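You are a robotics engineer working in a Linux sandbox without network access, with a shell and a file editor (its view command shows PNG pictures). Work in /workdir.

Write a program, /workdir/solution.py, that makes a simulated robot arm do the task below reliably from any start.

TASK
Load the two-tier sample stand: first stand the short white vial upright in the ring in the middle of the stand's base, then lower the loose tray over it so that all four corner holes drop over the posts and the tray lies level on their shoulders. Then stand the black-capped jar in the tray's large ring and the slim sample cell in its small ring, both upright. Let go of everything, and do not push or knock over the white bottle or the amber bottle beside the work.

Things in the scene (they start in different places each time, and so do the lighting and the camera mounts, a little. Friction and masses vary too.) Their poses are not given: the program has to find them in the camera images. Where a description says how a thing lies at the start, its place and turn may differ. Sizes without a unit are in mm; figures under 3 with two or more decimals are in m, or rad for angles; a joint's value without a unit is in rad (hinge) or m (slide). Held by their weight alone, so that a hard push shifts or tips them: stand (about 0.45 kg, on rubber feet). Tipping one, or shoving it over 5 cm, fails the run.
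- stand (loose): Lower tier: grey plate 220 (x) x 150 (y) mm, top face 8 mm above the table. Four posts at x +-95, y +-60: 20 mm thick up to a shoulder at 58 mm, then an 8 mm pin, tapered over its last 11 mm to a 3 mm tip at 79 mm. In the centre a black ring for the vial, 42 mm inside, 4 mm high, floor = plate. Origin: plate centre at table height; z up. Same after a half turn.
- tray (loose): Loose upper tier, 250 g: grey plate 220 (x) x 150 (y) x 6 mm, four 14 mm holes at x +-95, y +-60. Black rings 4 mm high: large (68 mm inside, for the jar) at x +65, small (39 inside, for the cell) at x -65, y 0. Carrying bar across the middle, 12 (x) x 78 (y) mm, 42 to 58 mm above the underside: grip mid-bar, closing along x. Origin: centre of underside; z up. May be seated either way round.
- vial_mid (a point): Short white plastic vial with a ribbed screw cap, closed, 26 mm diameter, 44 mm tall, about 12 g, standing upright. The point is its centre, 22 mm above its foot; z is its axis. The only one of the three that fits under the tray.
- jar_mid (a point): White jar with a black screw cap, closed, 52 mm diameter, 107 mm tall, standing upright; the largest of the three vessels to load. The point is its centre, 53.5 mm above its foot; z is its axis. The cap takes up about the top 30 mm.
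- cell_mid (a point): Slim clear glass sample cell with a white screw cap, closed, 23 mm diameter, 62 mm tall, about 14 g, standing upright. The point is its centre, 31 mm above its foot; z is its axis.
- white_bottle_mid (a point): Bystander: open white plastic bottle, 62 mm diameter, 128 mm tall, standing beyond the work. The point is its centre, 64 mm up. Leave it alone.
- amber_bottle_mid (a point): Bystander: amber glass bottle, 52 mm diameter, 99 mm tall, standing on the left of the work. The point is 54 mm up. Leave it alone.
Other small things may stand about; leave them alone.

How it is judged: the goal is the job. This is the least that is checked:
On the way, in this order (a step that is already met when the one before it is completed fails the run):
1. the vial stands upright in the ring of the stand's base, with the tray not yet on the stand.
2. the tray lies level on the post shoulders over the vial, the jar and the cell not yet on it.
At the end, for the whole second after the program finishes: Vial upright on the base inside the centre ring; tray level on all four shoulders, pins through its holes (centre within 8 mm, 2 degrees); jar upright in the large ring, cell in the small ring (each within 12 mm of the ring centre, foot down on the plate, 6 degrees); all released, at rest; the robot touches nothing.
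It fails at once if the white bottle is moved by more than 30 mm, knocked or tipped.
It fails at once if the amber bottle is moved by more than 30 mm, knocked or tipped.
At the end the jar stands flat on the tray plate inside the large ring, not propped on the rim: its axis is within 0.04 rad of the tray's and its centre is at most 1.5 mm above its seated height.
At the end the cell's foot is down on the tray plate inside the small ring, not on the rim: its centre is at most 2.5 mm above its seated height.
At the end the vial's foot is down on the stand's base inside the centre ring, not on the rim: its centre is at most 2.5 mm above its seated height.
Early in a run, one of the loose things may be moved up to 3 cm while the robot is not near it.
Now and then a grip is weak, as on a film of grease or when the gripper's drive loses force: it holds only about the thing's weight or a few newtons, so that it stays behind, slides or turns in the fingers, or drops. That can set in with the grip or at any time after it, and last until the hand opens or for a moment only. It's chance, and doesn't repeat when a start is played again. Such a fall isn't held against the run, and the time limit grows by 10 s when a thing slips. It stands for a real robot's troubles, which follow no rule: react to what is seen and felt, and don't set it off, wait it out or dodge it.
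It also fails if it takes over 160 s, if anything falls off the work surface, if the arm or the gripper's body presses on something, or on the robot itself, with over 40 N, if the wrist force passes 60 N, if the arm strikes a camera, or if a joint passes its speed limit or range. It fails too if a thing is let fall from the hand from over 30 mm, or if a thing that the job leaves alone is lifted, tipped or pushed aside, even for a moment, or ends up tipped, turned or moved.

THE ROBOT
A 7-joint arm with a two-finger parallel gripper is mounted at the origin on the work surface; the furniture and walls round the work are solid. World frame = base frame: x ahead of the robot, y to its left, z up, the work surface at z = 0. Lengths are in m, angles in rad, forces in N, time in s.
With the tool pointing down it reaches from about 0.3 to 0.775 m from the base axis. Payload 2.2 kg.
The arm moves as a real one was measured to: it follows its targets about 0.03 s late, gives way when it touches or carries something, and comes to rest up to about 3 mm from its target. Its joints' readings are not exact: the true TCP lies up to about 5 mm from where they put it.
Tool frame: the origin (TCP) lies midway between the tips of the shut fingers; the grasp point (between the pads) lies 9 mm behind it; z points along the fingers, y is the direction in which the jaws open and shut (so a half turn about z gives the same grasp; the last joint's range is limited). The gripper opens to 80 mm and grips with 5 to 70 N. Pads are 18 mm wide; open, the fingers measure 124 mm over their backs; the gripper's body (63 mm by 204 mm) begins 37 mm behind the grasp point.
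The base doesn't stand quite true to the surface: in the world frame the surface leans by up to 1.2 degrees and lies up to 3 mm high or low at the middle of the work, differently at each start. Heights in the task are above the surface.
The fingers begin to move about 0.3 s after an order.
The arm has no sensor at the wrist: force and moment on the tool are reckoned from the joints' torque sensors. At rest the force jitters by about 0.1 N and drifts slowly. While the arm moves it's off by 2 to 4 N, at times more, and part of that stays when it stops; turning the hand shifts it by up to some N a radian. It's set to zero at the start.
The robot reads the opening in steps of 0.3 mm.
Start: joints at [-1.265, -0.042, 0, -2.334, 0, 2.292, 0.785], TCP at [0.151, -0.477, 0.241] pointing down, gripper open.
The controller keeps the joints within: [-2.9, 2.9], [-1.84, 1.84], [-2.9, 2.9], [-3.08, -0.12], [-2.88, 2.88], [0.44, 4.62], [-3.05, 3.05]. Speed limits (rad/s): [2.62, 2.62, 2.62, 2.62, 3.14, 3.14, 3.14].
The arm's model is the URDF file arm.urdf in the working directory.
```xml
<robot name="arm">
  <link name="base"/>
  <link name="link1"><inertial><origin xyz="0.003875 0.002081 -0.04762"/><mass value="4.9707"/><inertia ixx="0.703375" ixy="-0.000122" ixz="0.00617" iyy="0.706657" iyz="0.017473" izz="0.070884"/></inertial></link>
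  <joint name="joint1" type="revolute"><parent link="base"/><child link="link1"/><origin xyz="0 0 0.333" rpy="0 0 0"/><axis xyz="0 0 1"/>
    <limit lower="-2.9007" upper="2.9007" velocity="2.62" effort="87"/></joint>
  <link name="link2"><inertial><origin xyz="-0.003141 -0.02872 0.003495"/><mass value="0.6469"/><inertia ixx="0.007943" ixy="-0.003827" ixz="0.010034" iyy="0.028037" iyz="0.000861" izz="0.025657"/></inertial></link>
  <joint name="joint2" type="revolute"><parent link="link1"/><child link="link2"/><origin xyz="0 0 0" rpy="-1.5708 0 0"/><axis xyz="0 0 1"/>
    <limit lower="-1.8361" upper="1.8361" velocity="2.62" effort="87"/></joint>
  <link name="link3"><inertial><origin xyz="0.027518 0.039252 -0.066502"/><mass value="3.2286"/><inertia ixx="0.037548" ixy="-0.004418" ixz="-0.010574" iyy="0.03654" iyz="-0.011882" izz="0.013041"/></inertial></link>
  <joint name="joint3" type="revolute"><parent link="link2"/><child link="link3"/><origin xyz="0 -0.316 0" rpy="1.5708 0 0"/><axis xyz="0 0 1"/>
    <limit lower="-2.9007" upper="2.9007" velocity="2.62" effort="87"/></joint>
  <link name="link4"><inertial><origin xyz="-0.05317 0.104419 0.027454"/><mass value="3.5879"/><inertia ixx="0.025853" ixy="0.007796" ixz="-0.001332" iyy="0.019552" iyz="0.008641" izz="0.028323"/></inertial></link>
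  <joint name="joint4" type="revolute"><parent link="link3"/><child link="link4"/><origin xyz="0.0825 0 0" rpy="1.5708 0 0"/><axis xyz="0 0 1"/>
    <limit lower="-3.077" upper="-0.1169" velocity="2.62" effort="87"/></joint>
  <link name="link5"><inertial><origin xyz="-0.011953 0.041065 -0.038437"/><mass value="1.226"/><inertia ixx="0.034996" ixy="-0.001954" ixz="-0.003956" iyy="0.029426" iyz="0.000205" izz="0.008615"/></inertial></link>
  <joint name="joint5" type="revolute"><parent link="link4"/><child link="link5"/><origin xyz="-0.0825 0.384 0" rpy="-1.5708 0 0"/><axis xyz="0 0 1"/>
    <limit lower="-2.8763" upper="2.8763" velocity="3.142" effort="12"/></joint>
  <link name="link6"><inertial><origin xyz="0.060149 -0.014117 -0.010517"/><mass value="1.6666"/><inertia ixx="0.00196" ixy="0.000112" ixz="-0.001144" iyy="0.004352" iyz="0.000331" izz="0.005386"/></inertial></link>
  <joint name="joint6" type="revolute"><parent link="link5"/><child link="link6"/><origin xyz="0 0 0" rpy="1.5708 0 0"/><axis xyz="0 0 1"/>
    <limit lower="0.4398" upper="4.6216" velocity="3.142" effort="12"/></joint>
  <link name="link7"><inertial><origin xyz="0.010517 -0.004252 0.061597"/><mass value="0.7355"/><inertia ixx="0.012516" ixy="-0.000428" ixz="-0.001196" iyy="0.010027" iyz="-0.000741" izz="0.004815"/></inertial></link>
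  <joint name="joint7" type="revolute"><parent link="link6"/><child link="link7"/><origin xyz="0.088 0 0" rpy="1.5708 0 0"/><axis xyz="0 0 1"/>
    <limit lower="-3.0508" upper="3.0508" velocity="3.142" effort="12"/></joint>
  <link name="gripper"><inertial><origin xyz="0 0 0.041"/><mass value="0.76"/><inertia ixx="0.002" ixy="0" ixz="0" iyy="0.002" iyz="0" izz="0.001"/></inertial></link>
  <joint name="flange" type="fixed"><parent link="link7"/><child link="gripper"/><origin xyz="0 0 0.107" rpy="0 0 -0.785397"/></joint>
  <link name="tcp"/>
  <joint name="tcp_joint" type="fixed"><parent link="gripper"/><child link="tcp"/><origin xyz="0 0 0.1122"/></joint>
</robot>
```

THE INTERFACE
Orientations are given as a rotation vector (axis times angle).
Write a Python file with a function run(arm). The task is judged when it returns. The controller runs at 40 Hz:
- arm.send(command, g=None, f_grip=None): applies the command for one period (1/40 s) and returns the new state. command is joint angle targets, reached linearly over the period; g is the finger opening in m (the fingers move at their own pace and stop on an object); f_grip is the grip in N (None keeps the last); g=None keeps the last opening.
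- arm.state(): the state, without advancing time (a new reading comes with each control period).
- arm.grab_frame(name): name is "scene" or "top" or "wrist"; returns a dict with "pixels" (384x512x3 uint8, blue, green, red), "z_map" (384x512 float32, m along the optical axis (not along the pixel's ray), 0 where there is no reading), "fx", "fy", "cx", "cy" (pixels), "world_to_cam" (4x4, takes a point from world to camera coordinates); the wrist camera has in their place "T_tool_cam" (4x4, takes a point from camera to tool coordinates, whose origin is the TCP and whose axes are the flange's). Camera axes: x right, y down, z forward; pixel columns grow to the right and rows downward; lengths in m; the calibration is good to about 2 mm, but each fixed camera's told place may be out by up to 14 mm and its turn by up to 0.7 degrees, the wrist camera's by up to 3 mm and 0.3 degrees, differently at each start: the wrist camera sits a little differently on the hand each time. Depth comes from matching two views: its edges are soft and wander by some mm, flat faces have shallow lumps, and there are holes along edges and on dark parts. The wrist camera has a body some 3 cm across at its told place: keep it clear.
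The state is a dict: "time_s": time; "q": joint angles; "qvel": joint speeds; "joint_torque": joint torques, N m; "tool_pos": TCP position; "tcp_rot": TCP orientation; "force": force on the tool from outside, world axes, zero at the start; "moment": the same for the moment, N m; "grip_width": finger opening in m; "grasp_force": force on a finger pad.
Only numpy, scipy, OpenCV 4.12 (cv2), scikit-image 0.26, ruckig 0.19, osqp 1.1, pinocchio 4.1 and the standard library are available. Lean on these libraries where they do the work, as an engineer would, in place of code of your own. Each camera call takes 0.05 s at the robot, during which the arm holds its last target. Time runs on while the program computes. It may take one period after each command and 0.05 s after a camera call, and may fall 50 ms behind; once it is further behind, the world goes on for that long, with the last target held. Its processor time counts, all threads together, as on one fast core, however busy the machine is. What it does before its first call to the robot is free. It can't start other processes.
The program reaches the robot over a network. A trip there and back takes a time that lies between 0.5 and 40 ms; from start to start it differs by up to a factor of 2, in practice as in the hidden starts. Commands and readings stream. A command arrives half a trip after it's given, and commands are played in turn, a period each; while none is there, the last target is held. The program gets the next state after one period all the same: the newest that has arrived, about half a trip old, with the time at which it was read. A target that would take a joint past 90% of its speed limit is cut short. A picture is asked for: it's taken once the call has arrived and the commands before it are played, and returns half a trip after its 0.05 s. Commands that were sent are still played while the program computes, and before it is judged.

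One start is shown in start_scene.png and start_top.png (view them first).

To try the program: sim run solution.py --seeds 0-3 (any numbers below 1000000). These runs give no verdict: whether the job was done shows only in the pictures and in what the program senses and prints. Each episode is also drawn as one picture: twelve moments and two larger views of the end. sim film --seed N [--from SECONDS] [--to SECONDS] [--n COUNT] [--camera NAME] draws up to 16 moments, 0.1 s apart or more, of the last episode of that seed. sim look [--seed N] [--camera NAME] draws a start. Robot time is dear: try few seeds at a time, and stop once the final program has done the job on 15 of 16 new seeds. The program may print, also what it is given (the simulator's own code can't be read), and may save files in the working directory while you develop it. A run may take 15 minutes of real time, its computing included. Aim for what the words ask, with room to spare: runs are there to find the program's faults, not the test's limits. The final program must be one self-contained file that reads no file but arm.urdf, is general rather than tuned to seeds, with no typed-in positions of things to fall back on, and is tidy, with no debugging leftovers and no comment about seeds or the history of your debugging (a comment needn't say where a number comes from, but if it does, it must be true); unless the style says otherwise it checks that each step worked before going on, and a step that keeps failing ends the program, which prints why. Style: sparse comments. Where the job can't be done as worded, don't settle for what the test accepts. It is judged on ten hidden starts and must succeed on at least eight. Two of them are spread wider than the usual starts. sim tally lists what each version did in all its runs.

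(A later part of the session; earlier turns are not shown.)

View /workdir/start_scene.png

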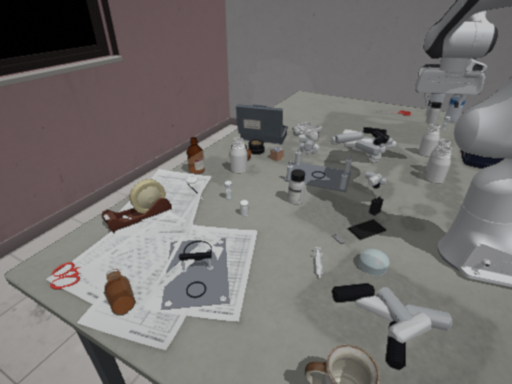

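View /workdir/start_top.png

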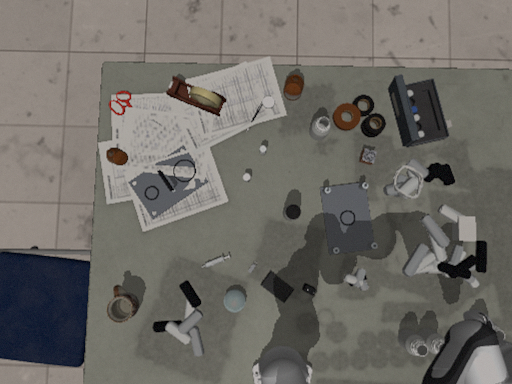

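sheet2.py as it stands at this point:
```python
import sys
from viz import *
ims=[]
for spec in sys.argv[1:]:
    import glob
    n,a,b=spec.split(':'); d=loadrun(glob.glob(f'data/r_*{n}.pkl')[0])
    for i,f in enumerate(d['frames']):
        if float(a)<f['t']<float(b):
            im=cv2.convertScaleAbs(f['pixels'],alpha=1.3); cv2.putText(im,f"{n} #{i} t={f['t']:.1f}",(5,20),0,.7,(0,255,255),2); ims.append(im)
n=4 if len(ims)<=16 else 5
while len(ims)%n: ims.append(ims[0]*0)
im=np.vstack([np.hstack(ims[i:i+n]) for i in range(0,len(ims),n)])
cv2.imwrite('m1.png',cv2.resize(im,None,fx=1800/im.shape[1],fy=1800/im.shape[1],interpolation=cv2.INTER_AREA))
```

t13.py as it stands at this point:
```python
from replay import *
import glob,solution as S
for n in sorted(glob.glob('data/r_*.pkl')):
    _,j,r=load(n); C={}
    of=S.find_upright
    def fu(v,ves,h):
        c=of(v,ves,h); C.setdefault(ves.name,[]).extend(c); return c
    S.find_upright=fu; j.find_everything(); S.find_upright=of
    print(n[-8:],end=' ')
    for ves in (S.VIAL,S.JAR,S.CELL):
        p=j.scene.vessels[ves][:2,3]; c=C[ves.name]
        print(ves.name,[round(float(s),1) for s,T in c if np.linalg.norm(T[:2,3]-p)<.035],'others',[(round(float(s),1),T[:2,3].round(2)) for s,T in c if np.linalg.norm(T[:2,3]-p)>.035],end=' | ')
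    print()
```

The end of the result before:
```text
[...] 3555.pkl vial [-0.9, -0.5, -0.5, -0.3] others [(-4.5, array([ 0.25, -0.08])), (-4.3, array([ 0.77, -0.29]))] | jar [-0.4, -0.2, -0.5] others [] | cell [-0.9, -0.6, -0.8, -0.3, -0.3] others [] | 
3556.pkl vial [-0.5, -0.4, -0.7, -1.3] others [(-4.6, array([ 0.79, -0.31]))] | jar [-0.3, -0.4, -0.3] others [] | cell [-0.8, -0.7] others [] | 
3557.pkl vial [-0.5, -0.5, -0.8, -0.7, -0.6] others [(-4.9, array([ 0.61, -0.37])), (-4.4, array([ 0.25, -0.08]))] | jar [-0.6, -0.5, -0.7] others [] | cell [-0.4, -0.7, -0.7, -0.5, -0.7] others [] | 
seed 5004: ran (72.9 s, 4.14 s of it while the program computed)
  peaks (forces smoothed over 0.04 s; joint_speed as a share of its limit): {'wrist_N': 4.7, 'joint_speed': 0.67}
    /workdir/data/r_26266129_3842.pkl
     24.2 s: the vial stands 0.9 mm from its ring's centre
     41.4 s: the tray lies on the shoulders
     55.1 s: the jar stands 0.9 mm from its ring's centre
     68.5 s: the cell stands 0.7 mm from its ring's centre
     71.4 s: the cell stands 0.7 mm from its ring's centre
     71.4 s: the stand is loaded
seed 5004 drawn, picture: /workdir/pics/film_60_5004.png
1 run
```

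```bash
cd /workdir; python3 sheet2.py 3842:0:25 3842:68:72; sim film --seed 5004 --from 10.5 --to 16.5 --n 12 --camera wrist; cp data/r_*3842.pkl keep/; python3 t13.py | tail -1
```

View /workdir/m1.png

```text
picture: /workdir/pics/part_1_5004.png
3842.pkl vial [-0.4, -0.5, -1.0, -1.5] others [(-4.2, array([ 0.25, -0.08]))] | jar [-0.4, -0.4, -0.3] others [] | cell [-0.7, -0.9, -0.9, -1.2, -0.7] others [] |
```

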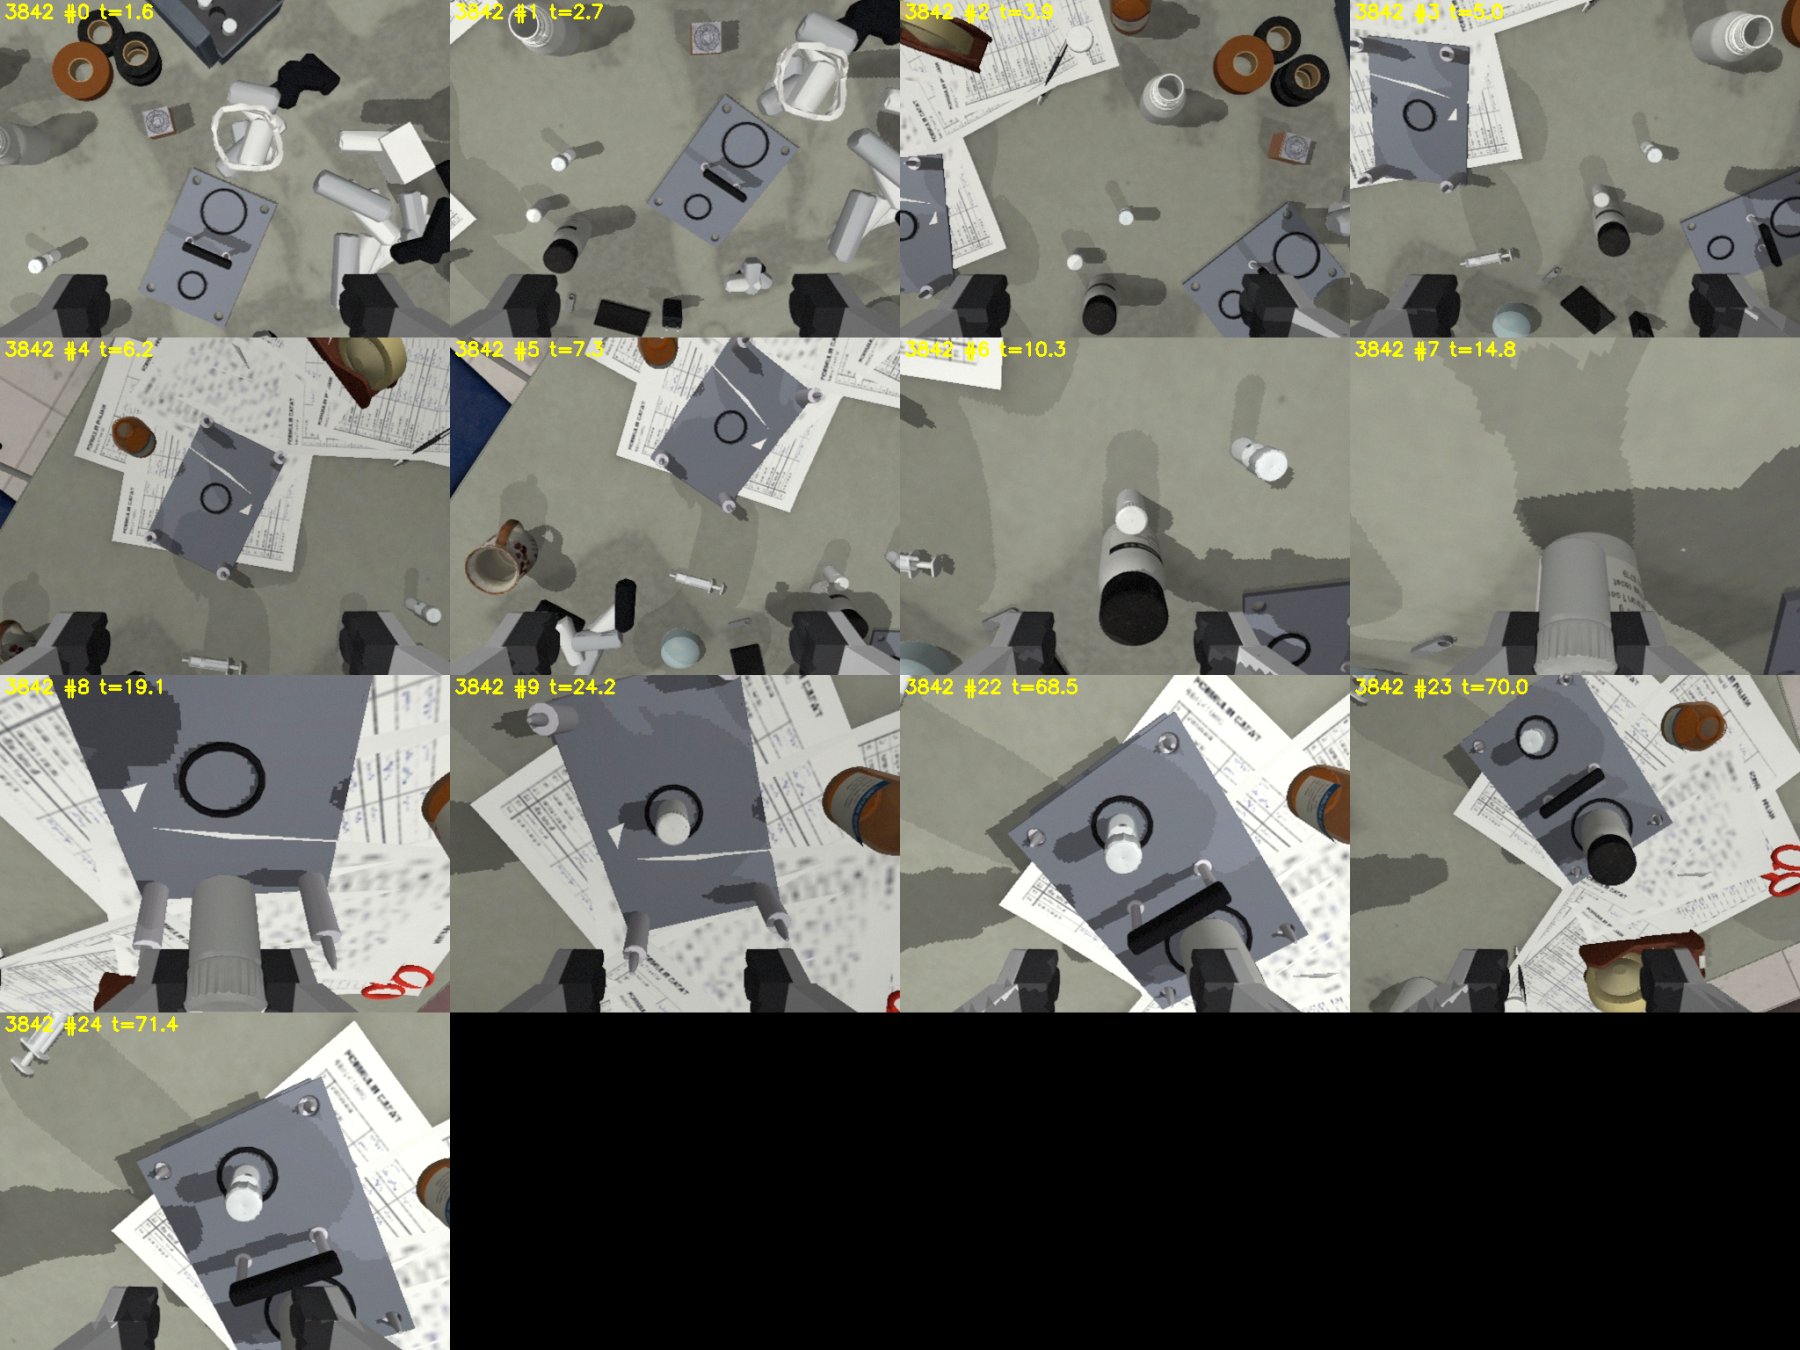

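```bash
cd /workdir; awk 'length>120{print NR": "length}' solution.py; md5sum solution.py; sim run solution.py --seeds 6000-6007 | grep -v "^  printed"
```

```text
06f632c83e02da7317eba0d6996a7f0b  solution.py
seed 6000: ran (81.93 s, 4.54 s of it while the program computed)
  peaks (forces smoothed over 0.04 s; joint_speed as a share of its limit): {'wrist_N': 6.1, 'joint_speed': 0.66}
     22.4 s: the vial stands 0.5 mm from its ring's centre
     30.6 s: the grip on the tray was weak, so it was put back
     46.1 s: the tray lies on the shoulders
     58.9 s: the jar stands 1.0 mm from its ring's centre
     65.8 s: the grip on the cell was weak, so it was put back
     79.1 s: the cell stands 2.2 mm from its ring's centre
     80.5 s: the stand is loaded
seed 6001: ran (71.4 s, 3.84 s of it while the program computed)
  peaks (forces smoothed over 0.04 s; joint_speed as a share of its limit): {'wrist_N': 4.52, 'joint_speed': 0.68}
     23.1 s: the vial stands 1.9 mm from its ring's centre
     40.9 s: the tray lies on the shoulders
     54.4 s: the jar stands 3.9 mm from its ring's centre
     68.6 s: the cell stands 1.8 mm from its ring's centre
     70.0 s: the stand is loaded
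seed 6002: ran (69.4 s, 3.98 s of it while the program computed)
  peaks (forces smoothed over 0.04 s; joint_speed as a share of its limit): {'wrist_N': 4.4, 'joint_speed': 0.67}
     23.2 s: the vial stands 2.7 mm from its ring's centre
     39.8 s: the tray lies on the shoulders
     53.4 s: the jar stands 3.2 mm from its ring's centre
     66.6 s: the cell stands 2.4 mm from its ring's centre
     67.9 s: the stand is loaded
seed 6003: ran (72.65 s, 4.2 s of it while the program computed)
  peaks (forces smoothed over 0.04 s; joint_speed as a share of its limit): {'wrist_N': 8.42, 'joint_speed': 0.67}
     21.1 s: the vial stands 0.4 mm from its ring's centre
     37.8 s: the tray lies on the shoulders
     50.9 s: the jar stands 2.9 mm from its ring's centre
     57.3 s: the grip on the cell was weak, so it was put back
     69.8 s: the cell stands 1.1 mm from its ring's centre
     71.2 s: the stand is loaded
seed 6004: ran (68.86 s, 3.99 s of it while the program computed)
  peaks (forces smoothed over 0.04 s; joint_speed as a share of its limit): {'wrist_N': 5.46, 'joint_speed': 0.69}
     22.9 s: the vial stands 0.4 mm from its ring's centre
     39.8 s: the tray lies on the shoulders
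     53.1 s: the jar stands 1.9 mm from its ring's centre
     66.0 s: the cell stands 0.9 mm from its ring's centre
     67.4 s: the stand is loaded
seed 6005: ran (69.6 s, 3.88 s of it while the program computed)
  peaks (forces smoothed over 0.04 s; joint_speed as a share of its limit): {'wrist_N': 4.09, 'joint_speed': 0.66}
     22.9 s: the vial stands 0.3 mm from its ring's centre
     40.0 s: the tray lies on the shoulders
     53.2 s: the jar stands 1.6 mm from its ring's centre
     66.8 s: the cell stands 1.2 mm from its ring's centre
     68.1 s: the stand is loaded
seed 6006: ran (69.0 s, 4.01 s of it while the program computed)
  peaks (forces smoothed over 0.04 s; joint_speed as a share of its limit): {'wrist_N': 5.05, 'joint_speed': 0.66}
     21.5 s: the vial stands 0.9 mm from its ring's centre
     39.3 s: the tray lies on the shoulders
     51.6 s: the jar stands 1.0 mm from its ring's centre
     66.0 s: the cell stands 1.5 mm from its ring's centre
     67.5 s: the stand is loaded
seed 6007: ran (75.73 s, 4.05 s of it while the program computed)
  peaks (forces smoothed over 0.04 s; joint_speed as a share of its limit): {'wrist_N': 5.64, 'joint_speed': 0.67}
     20.6 s: the vial stands 1.2 mm from its ring's centre
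     38.2 s: the tray lies on the shoulders
     46.4 s: the grip on the jar was weak, so it was put back
     58.6 s: the jar stands 1.7 mm from its ring's centre
     72.9 s: the cell stands 2.3 mm from its ring's centre
     74.3 s: the stand is loaded
seed 6000 drawn, picture: /workdir/pics/film_68_6000.png
seed 6001 drawn, picture: /workdir/pics/film_68_6001.png
seed 6002 drawn, picture: /workdir/pics/film_68_6002.png
seed 6003 drawn, picture: /workdir/pics/film_68_6003.png
seed 6004 drawn, picture: /workdir/pics/film_68_6004.png
seed 6005 drawn, picture: /workdir/pics/film_68_6005.png
seed 6006 drawn, picture: /workdir/pics/film_68_6006.png
seed 6007 drawn, picture: /workdir/pics/film_68_6007.png
8 run
```

```bash
cd /workdir; sim run solution.py --seeds 6008-6015 | grep -v "^  printed"; python3 -c "
import cv2,glob,numpy as np
for k,(a,b) in enumerate(((6000,6008),(6008,6016))):
    ims=[]
    for s in range(a,b):
        im=cv2.imread(glob.glob(f'pics/film_*_{s}.png')[0])[675:].copy(); cv2.putText(im,str(s),(5,45),0,1,(0,255,255),2); ims.append(cv2.resize(im,None,fx=.85,fy=.85,interpolation=cv2.INTER_AREA))
    cv2.imwrite(f'm{k+1}.png',np.vstack([np.hstack(ims[i:i+2]) for i in range(0,8,2)]))"
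```

View /workdir/m1.png

View /workdir/m2.png

```text
seed 6008: ran (67.53 s, 3.88 s of it while the program computed)
  peaks (forces smoothed over 0.04 s; joint_speed as a share of its limit): {'wrist_N': 4.58, 'joint_speed': 0.67}
     21.0 s: the vial stands 0.9 mm from its ring's centre
     38.1 s: the tray lies on the shoulders
     51.0 s: the jar stands 2.2 mm from its ring's centre
     64.7 s: the cell stands 1.0 mm from its ring's centre
     66.1 s: the stand is loaded
seed 6009: ran (68.43 s, 3.79 s of it while the program computed)
  peaks (forces smoothed over 0.04 s; joint_speed as a share of its limit): {'wrist_N': 4.71, 'joint_speed': 0.66}
     23.3 s: the vial stands 1.2 mm from its ring's centre
     40.1 s: the tray lies on the shoulders
     53.2 s: the jar stands 2.3 mm from its ring's centre
     65.6 s: the cell stands 1.8 mm from its ring's centre
     67.0 s: the stand is loaded
seed 6010: ran (76.23 s, 4.17 s of it while the program computed)
  peaks (forces smoothed over 0.04 s; joint_speed as a share of its limit): {'wrist_N': 5.94, 'joint_speed': 0.67}
     22.0 s: the vial stands 0.4 mm from its ring's centre
     38.5 s: the tray lies on the shoulders
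     51.1 s: the jar stands 1.9 mm from its ring's centre
     60.3 s: the grip on the cell was weak, so it was put back
     73.4 s: the cell stands 0.4 mm from its ring's centre
     74.8 s: the stand is loaded
seed 6011: ran (67.23 s, 3.93 s of it while the program computed)
  peaks (forces smoothed over 0.04 s; joint_speed as a share of its limit): {'wrist_N': 4.93, 'joint_speed': 0.66}
     22.5 s: the vial stands 0.6 mm from its ring's centre
     38.6 s: the tray lies on the shoulders
     51.4 s: the jar stands 1.7 mm from its ring's centre
     64.3 s: the cell stands 1.6 mm from its ring's centre
     65.8 s: the stand is loaded
seed 6012: ran (77.5 s, 4.12 s of it while the program computed)
  peaks (forces smoothed over 0.04 s; joint_speed as a share of its limit): {'wrist_N': 6.45, 'joint_speed': 0.67}
     20.7 s: the vial stands 0.3 mm from its ring's centre
     38.3 s: the tray lies on the shoulders
     48.5 s: the grip on the jar was weak, so it was put back
     61.9 s: the jar stands 0.9 mm from its ring's centre
     74.7 s: the cell stands 1.0 mm from its ring's centre
     76.1 s: the stand is loaded
seed 6013: ran (66.97 s, 3.93 s of it while the program computed)
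  peaks (forces smoothed over 0.04 s; joint_speed as a share of its limit): {'wrist_N': 4.41, 'joint_speed': 0.67}
     20.7 s: the vial stands 0.2 mm from its ring's centre
     38.2 s: the tray lies on the shoulders
     51.8 s: the jar stands 2.1 mm from its ring's centre
     64.2 s: the cell stands 0.3 mm from its ring's centre
     65.5 s: the stand is loaded
seed 6014: ran (68.36 s, 4.11 s of it while the program computed)
  peaks (forces smoothed over 0.04 s; joint_speed as a share of its limit): {'wrist_N': 3.9, 'joint_speed': 0.67}
     21.9 s: the vial stands 1.3 mm from its ring's centre
     39.0 s: the tray lies on the shoulders
     52.6 s: the jar stands 2.4 mm from its ring's centre
     65.6 s: the cell stands 0.6 mm from its ring's centre
     66.9 s: the stand is loaded
seed 6015: ran (67.11 s, 3.98 s of it while the program computed)
  peaks (forces smoothed over 0.04 s; joint_speed as a share of its limit): {'wrist_N': 5.54, 'joint_speed': 0.67}
     21.6 s: the vial stands 0.7 mm from its ring's centre
     38.4 s: the tray lies on the shoulders
     51.5 s: the jar stands 1.7 mm from its ring's centre
     64.3 s: the cell stands 1.3 mm from its ring's centre
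     65.7 s: the stand is loaded
seed 6008 drawn, picture: /workdir/pics/film_76_6008.png
seed 6009 drawn, picture: /workdir/pics/film_76_6009.png
seed 6010 drawn, picture: /workdir/pics/film_76_6010.png
seed 6011 drawn, picture: /workdir/pics/film_76_6011.png
seed 6012 drawn, picture: /workdir/pics/film_76_6012.png
seed 6013 drawn, picture: /workdir/pics/film_76_6013.png
seed 6014 drawn, picture: /workdir/pics/film_76_6014.png
seed 6015 drawn, picture: /workdir/pics/film_76_6015.png
8 run
```

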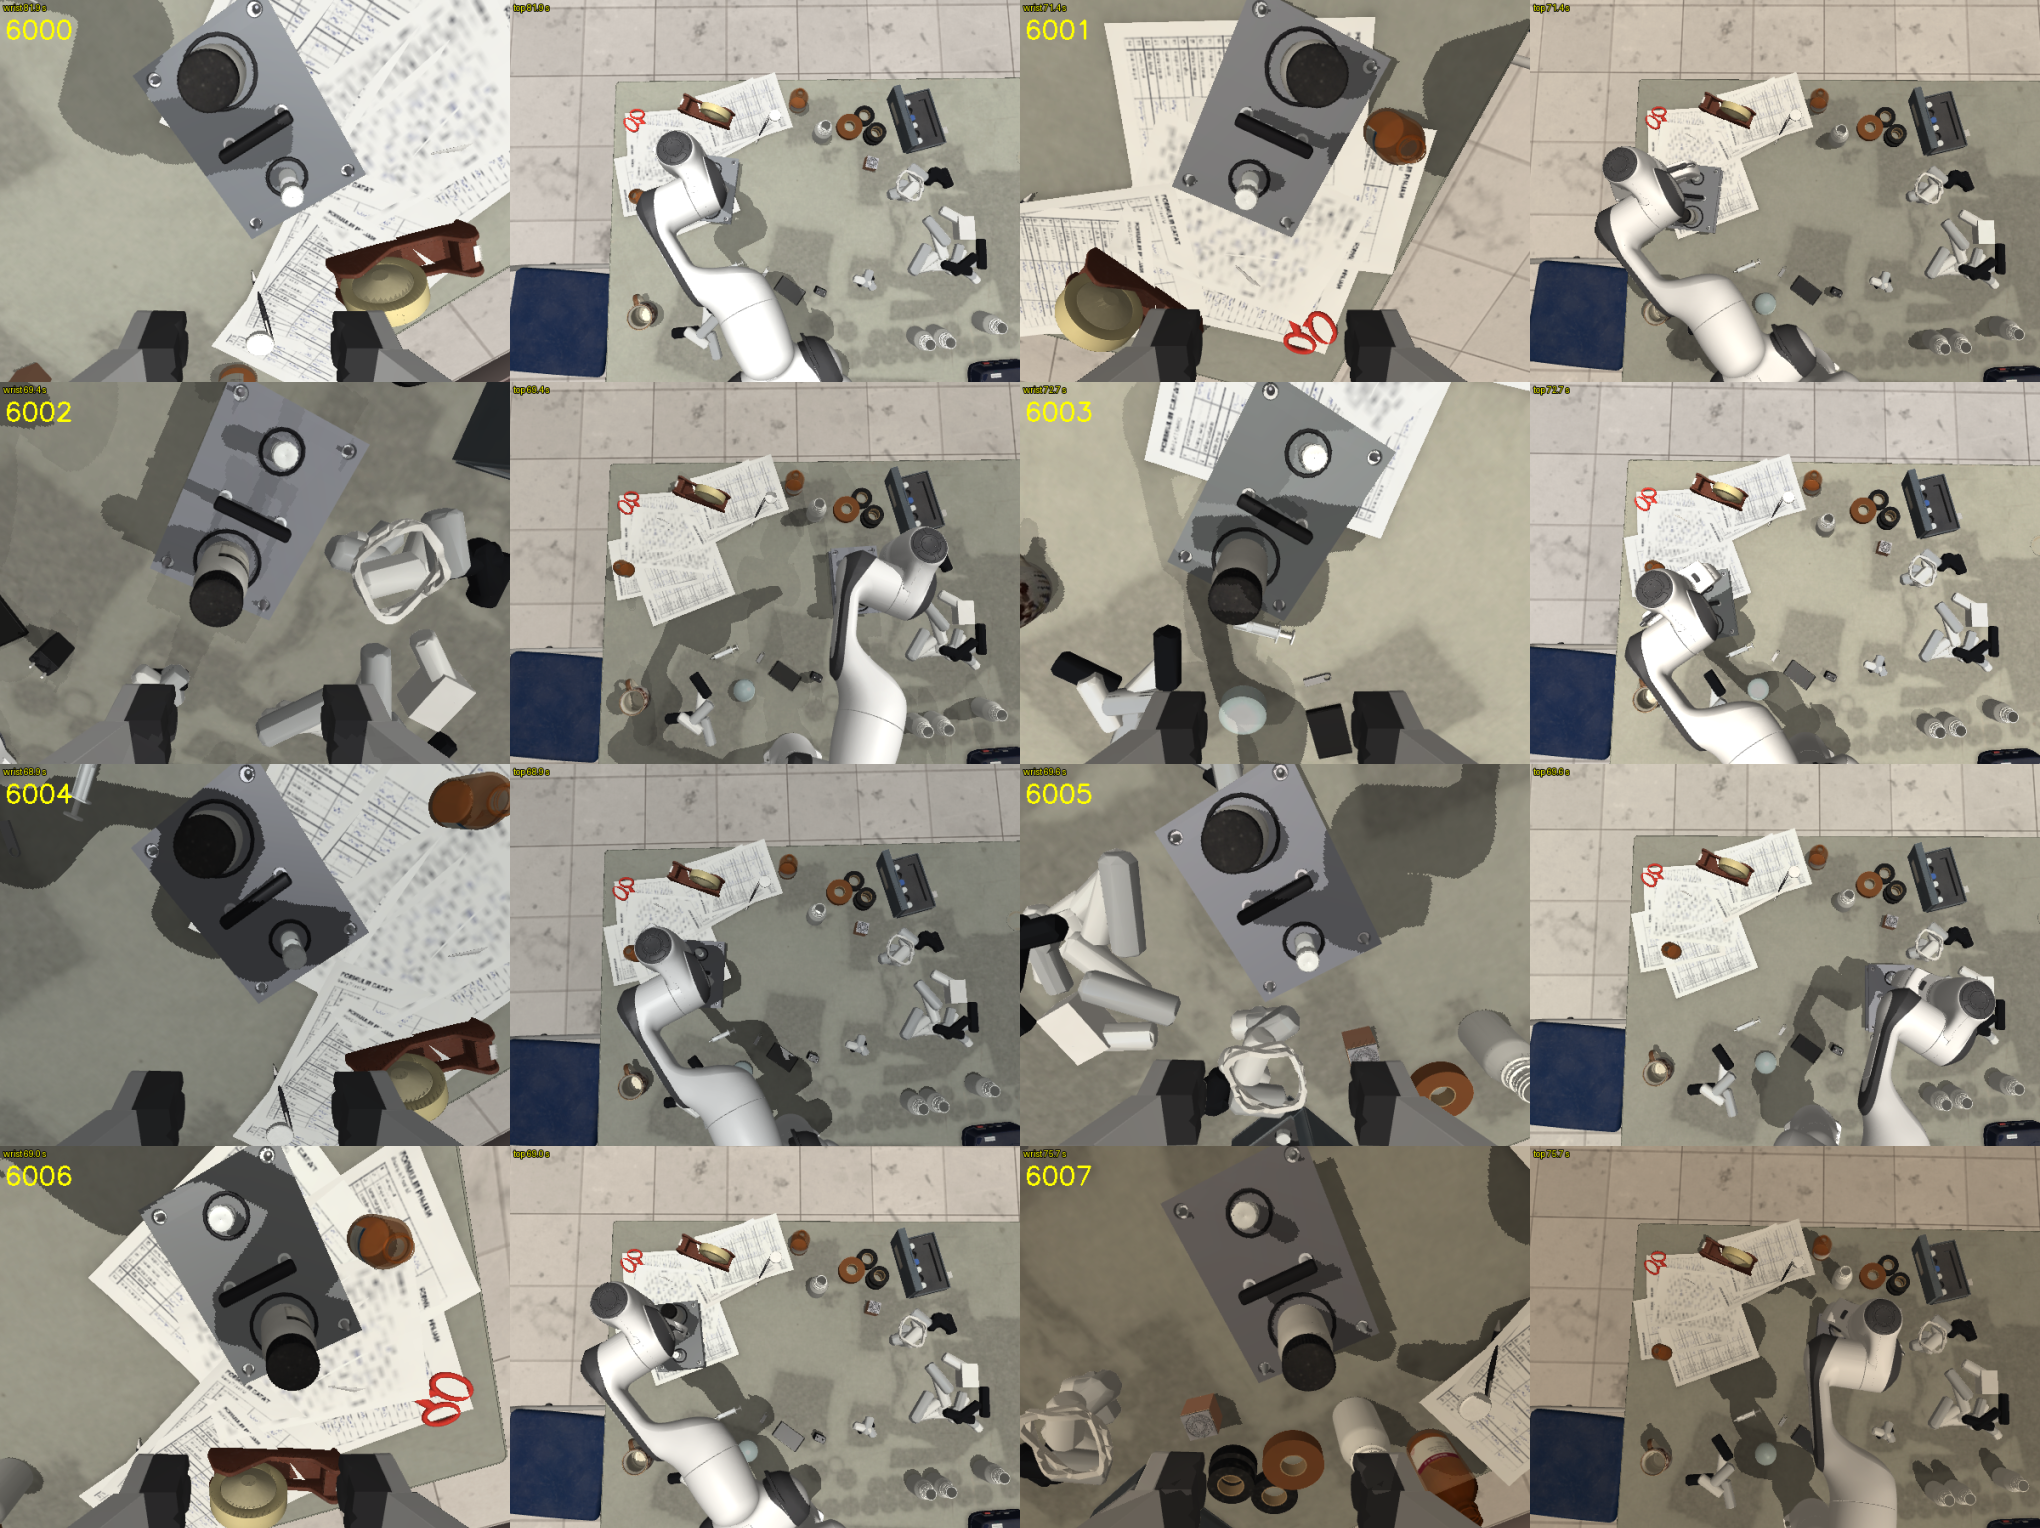

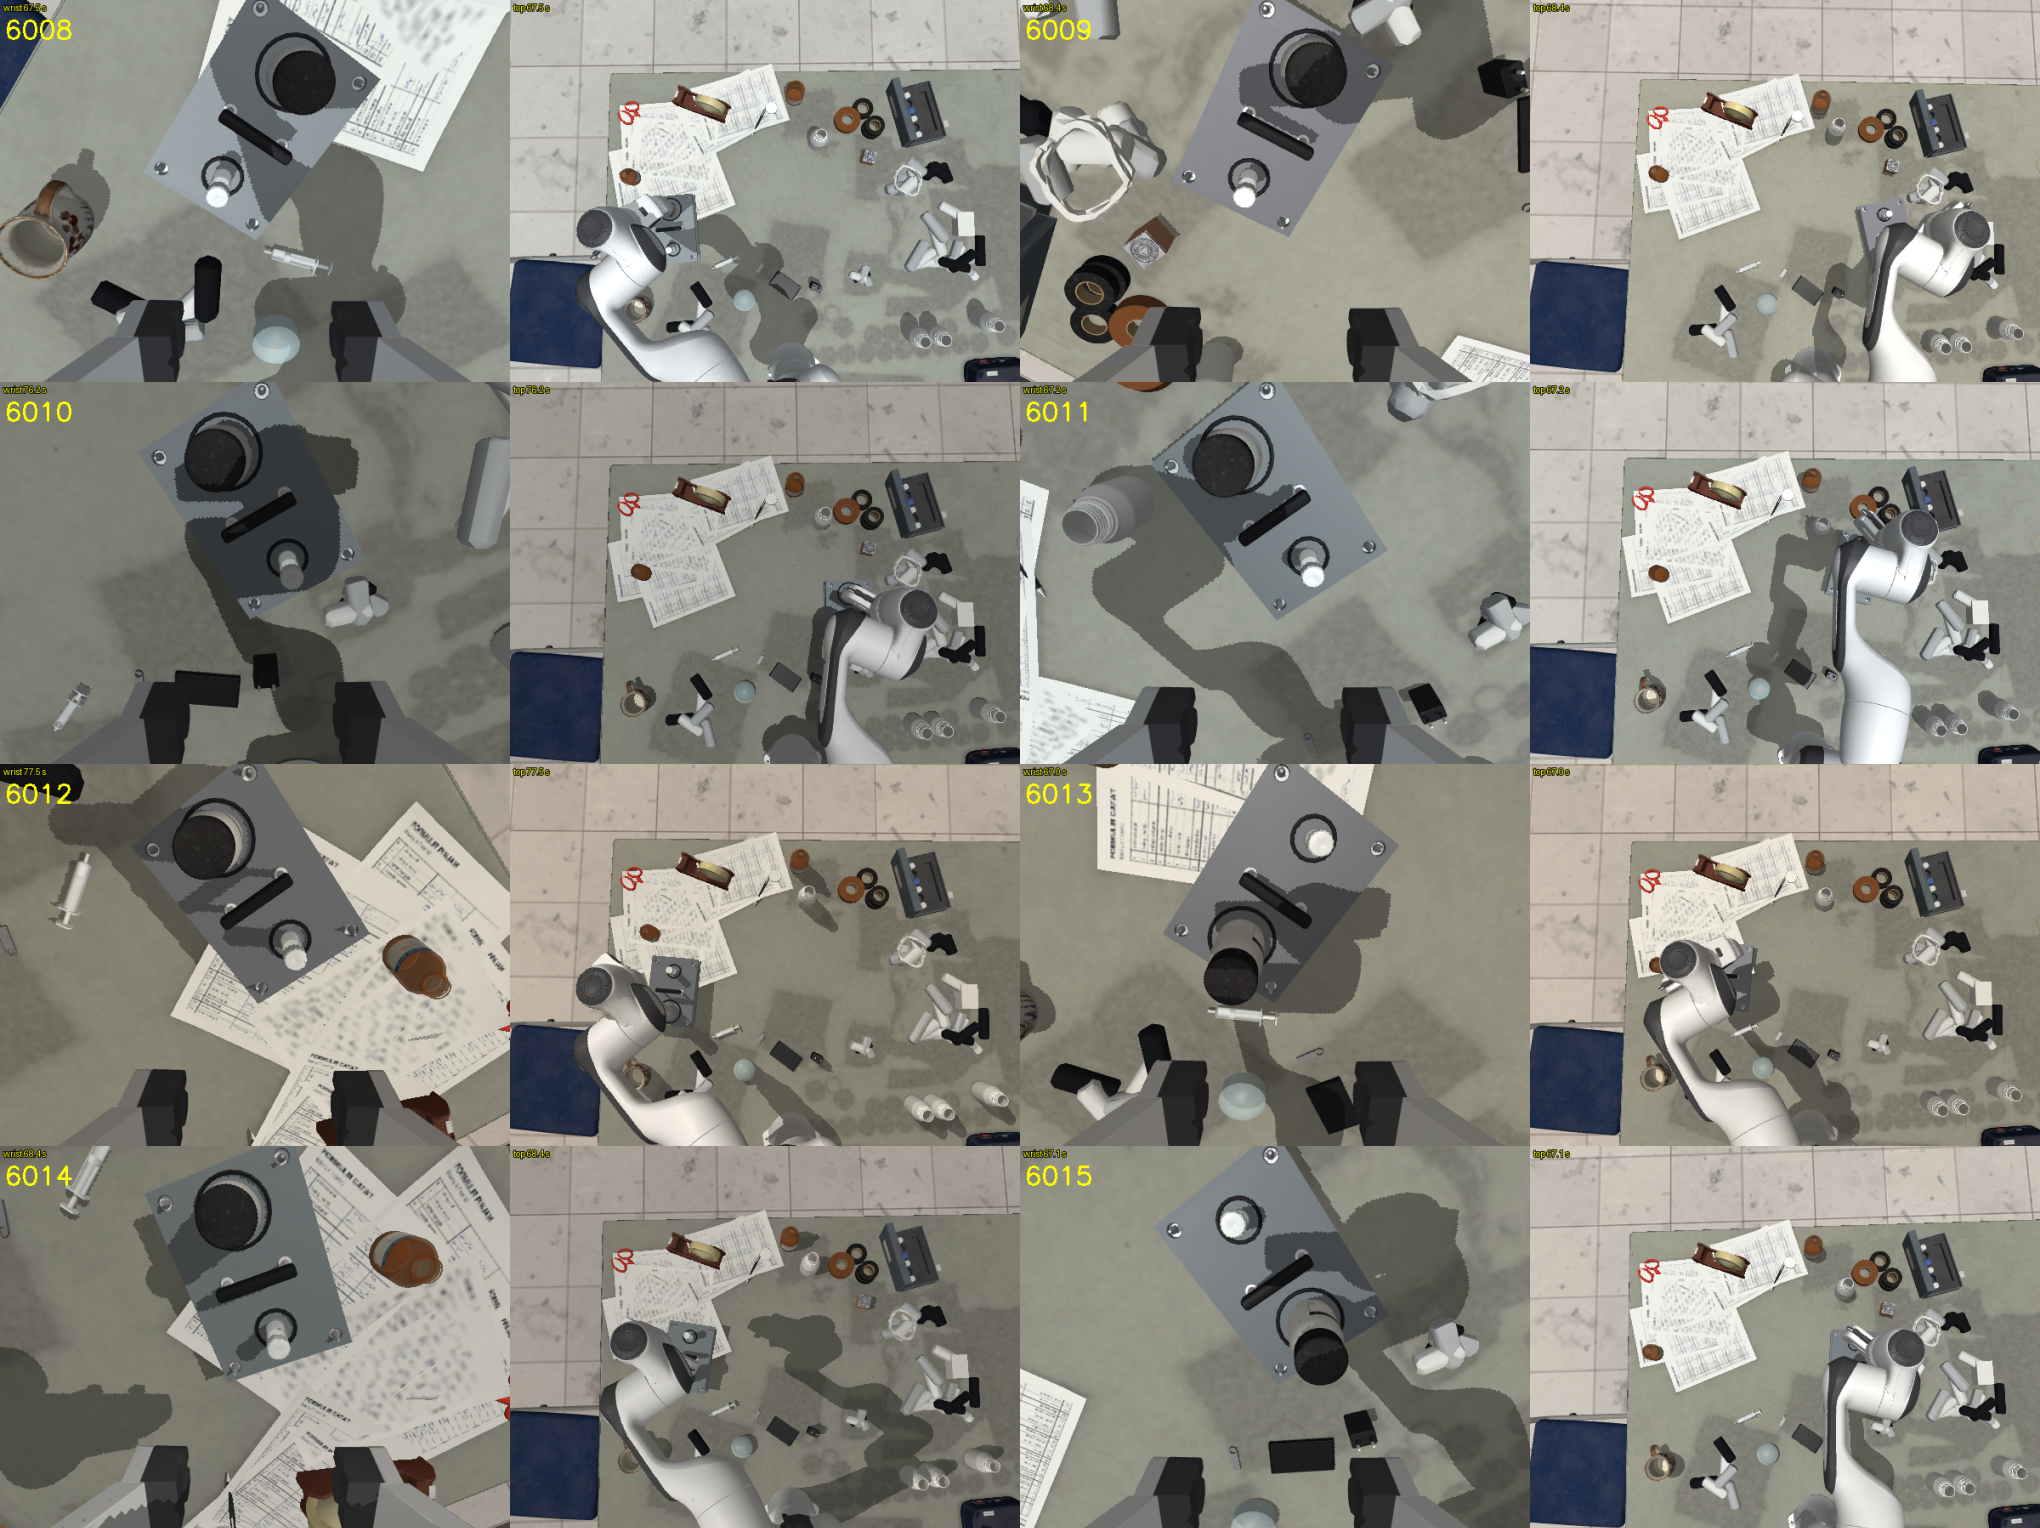

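```bash
cd /workdir && md5sum solution.py && wc -l solution.py && python3 -c "import ast;ast.parse(open('solution.py').read());print('parses')" && sim tally | tail -40 && ls
```

```text
06f632c83e02da7317eba0d6996a7f0b  solution.py
1495 solution.py
parses
version 1, probe0.py: 1 runs, on seeds 0; peak wrist force 0 N, highest fall 0 mm, largest shift of a thing to be left alone 0 mm
version 2, probe1.py: 4 runs, on seeds 0-3; peak wrist force 3 N, highest fall 0 mm, largest shift of a thing to be left alone 0 mm
version 3, dev.py: 6 runs, on seeds 0-5; peak wrist force 6 N, highest fall 0 mm, largest shift of a thing to be left alone 0 mm
version 4, dev.py: 4 runs, on seeds 2,5-7; peak wrist force 5 N, highest fall 102 mm, largest shift of a thing to be left alone 0 mm
version 5, dev.py: 37 runs, on seeds 2,8-18,20-23,102,104,109,111-112,114-115,117,125,127,130,134,136-137,140-141,146-147,5004; peak wrist force 8 N, highest fall 92 mm, largest shift of a thing to be left alone 1 mm
version 6, solution.py: 8 runs, on seeds 5000-5007; peak wrist force 7 N, highest fall 0 mm, largest shift of a thing to be left alone 0 mm
version 7, solution.py as it stands: 16 runs, on seeds 6000-6015; peak wrist force 8 N, highest fall 0 mm, largest shift of a thing to be left alone 0 mm
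an1.py
an2.py
an3.py
arm.urdf
data
dev.py
keep
looks.txt
m1.png
m2.png
old.py
pics
probe0.py
probe1.py
queue
replay.py
sheet.py
sheet2.py
solution.py
start_scene.png
start_top.png
t1.py
t10.py
t11.py
t12.py
t13.py
t14.py
t15.py
t16.py
t2.py
t3.py
t4.py
t5.py
t6.py
t7.py
t8.py
t9.py
viz.py
```

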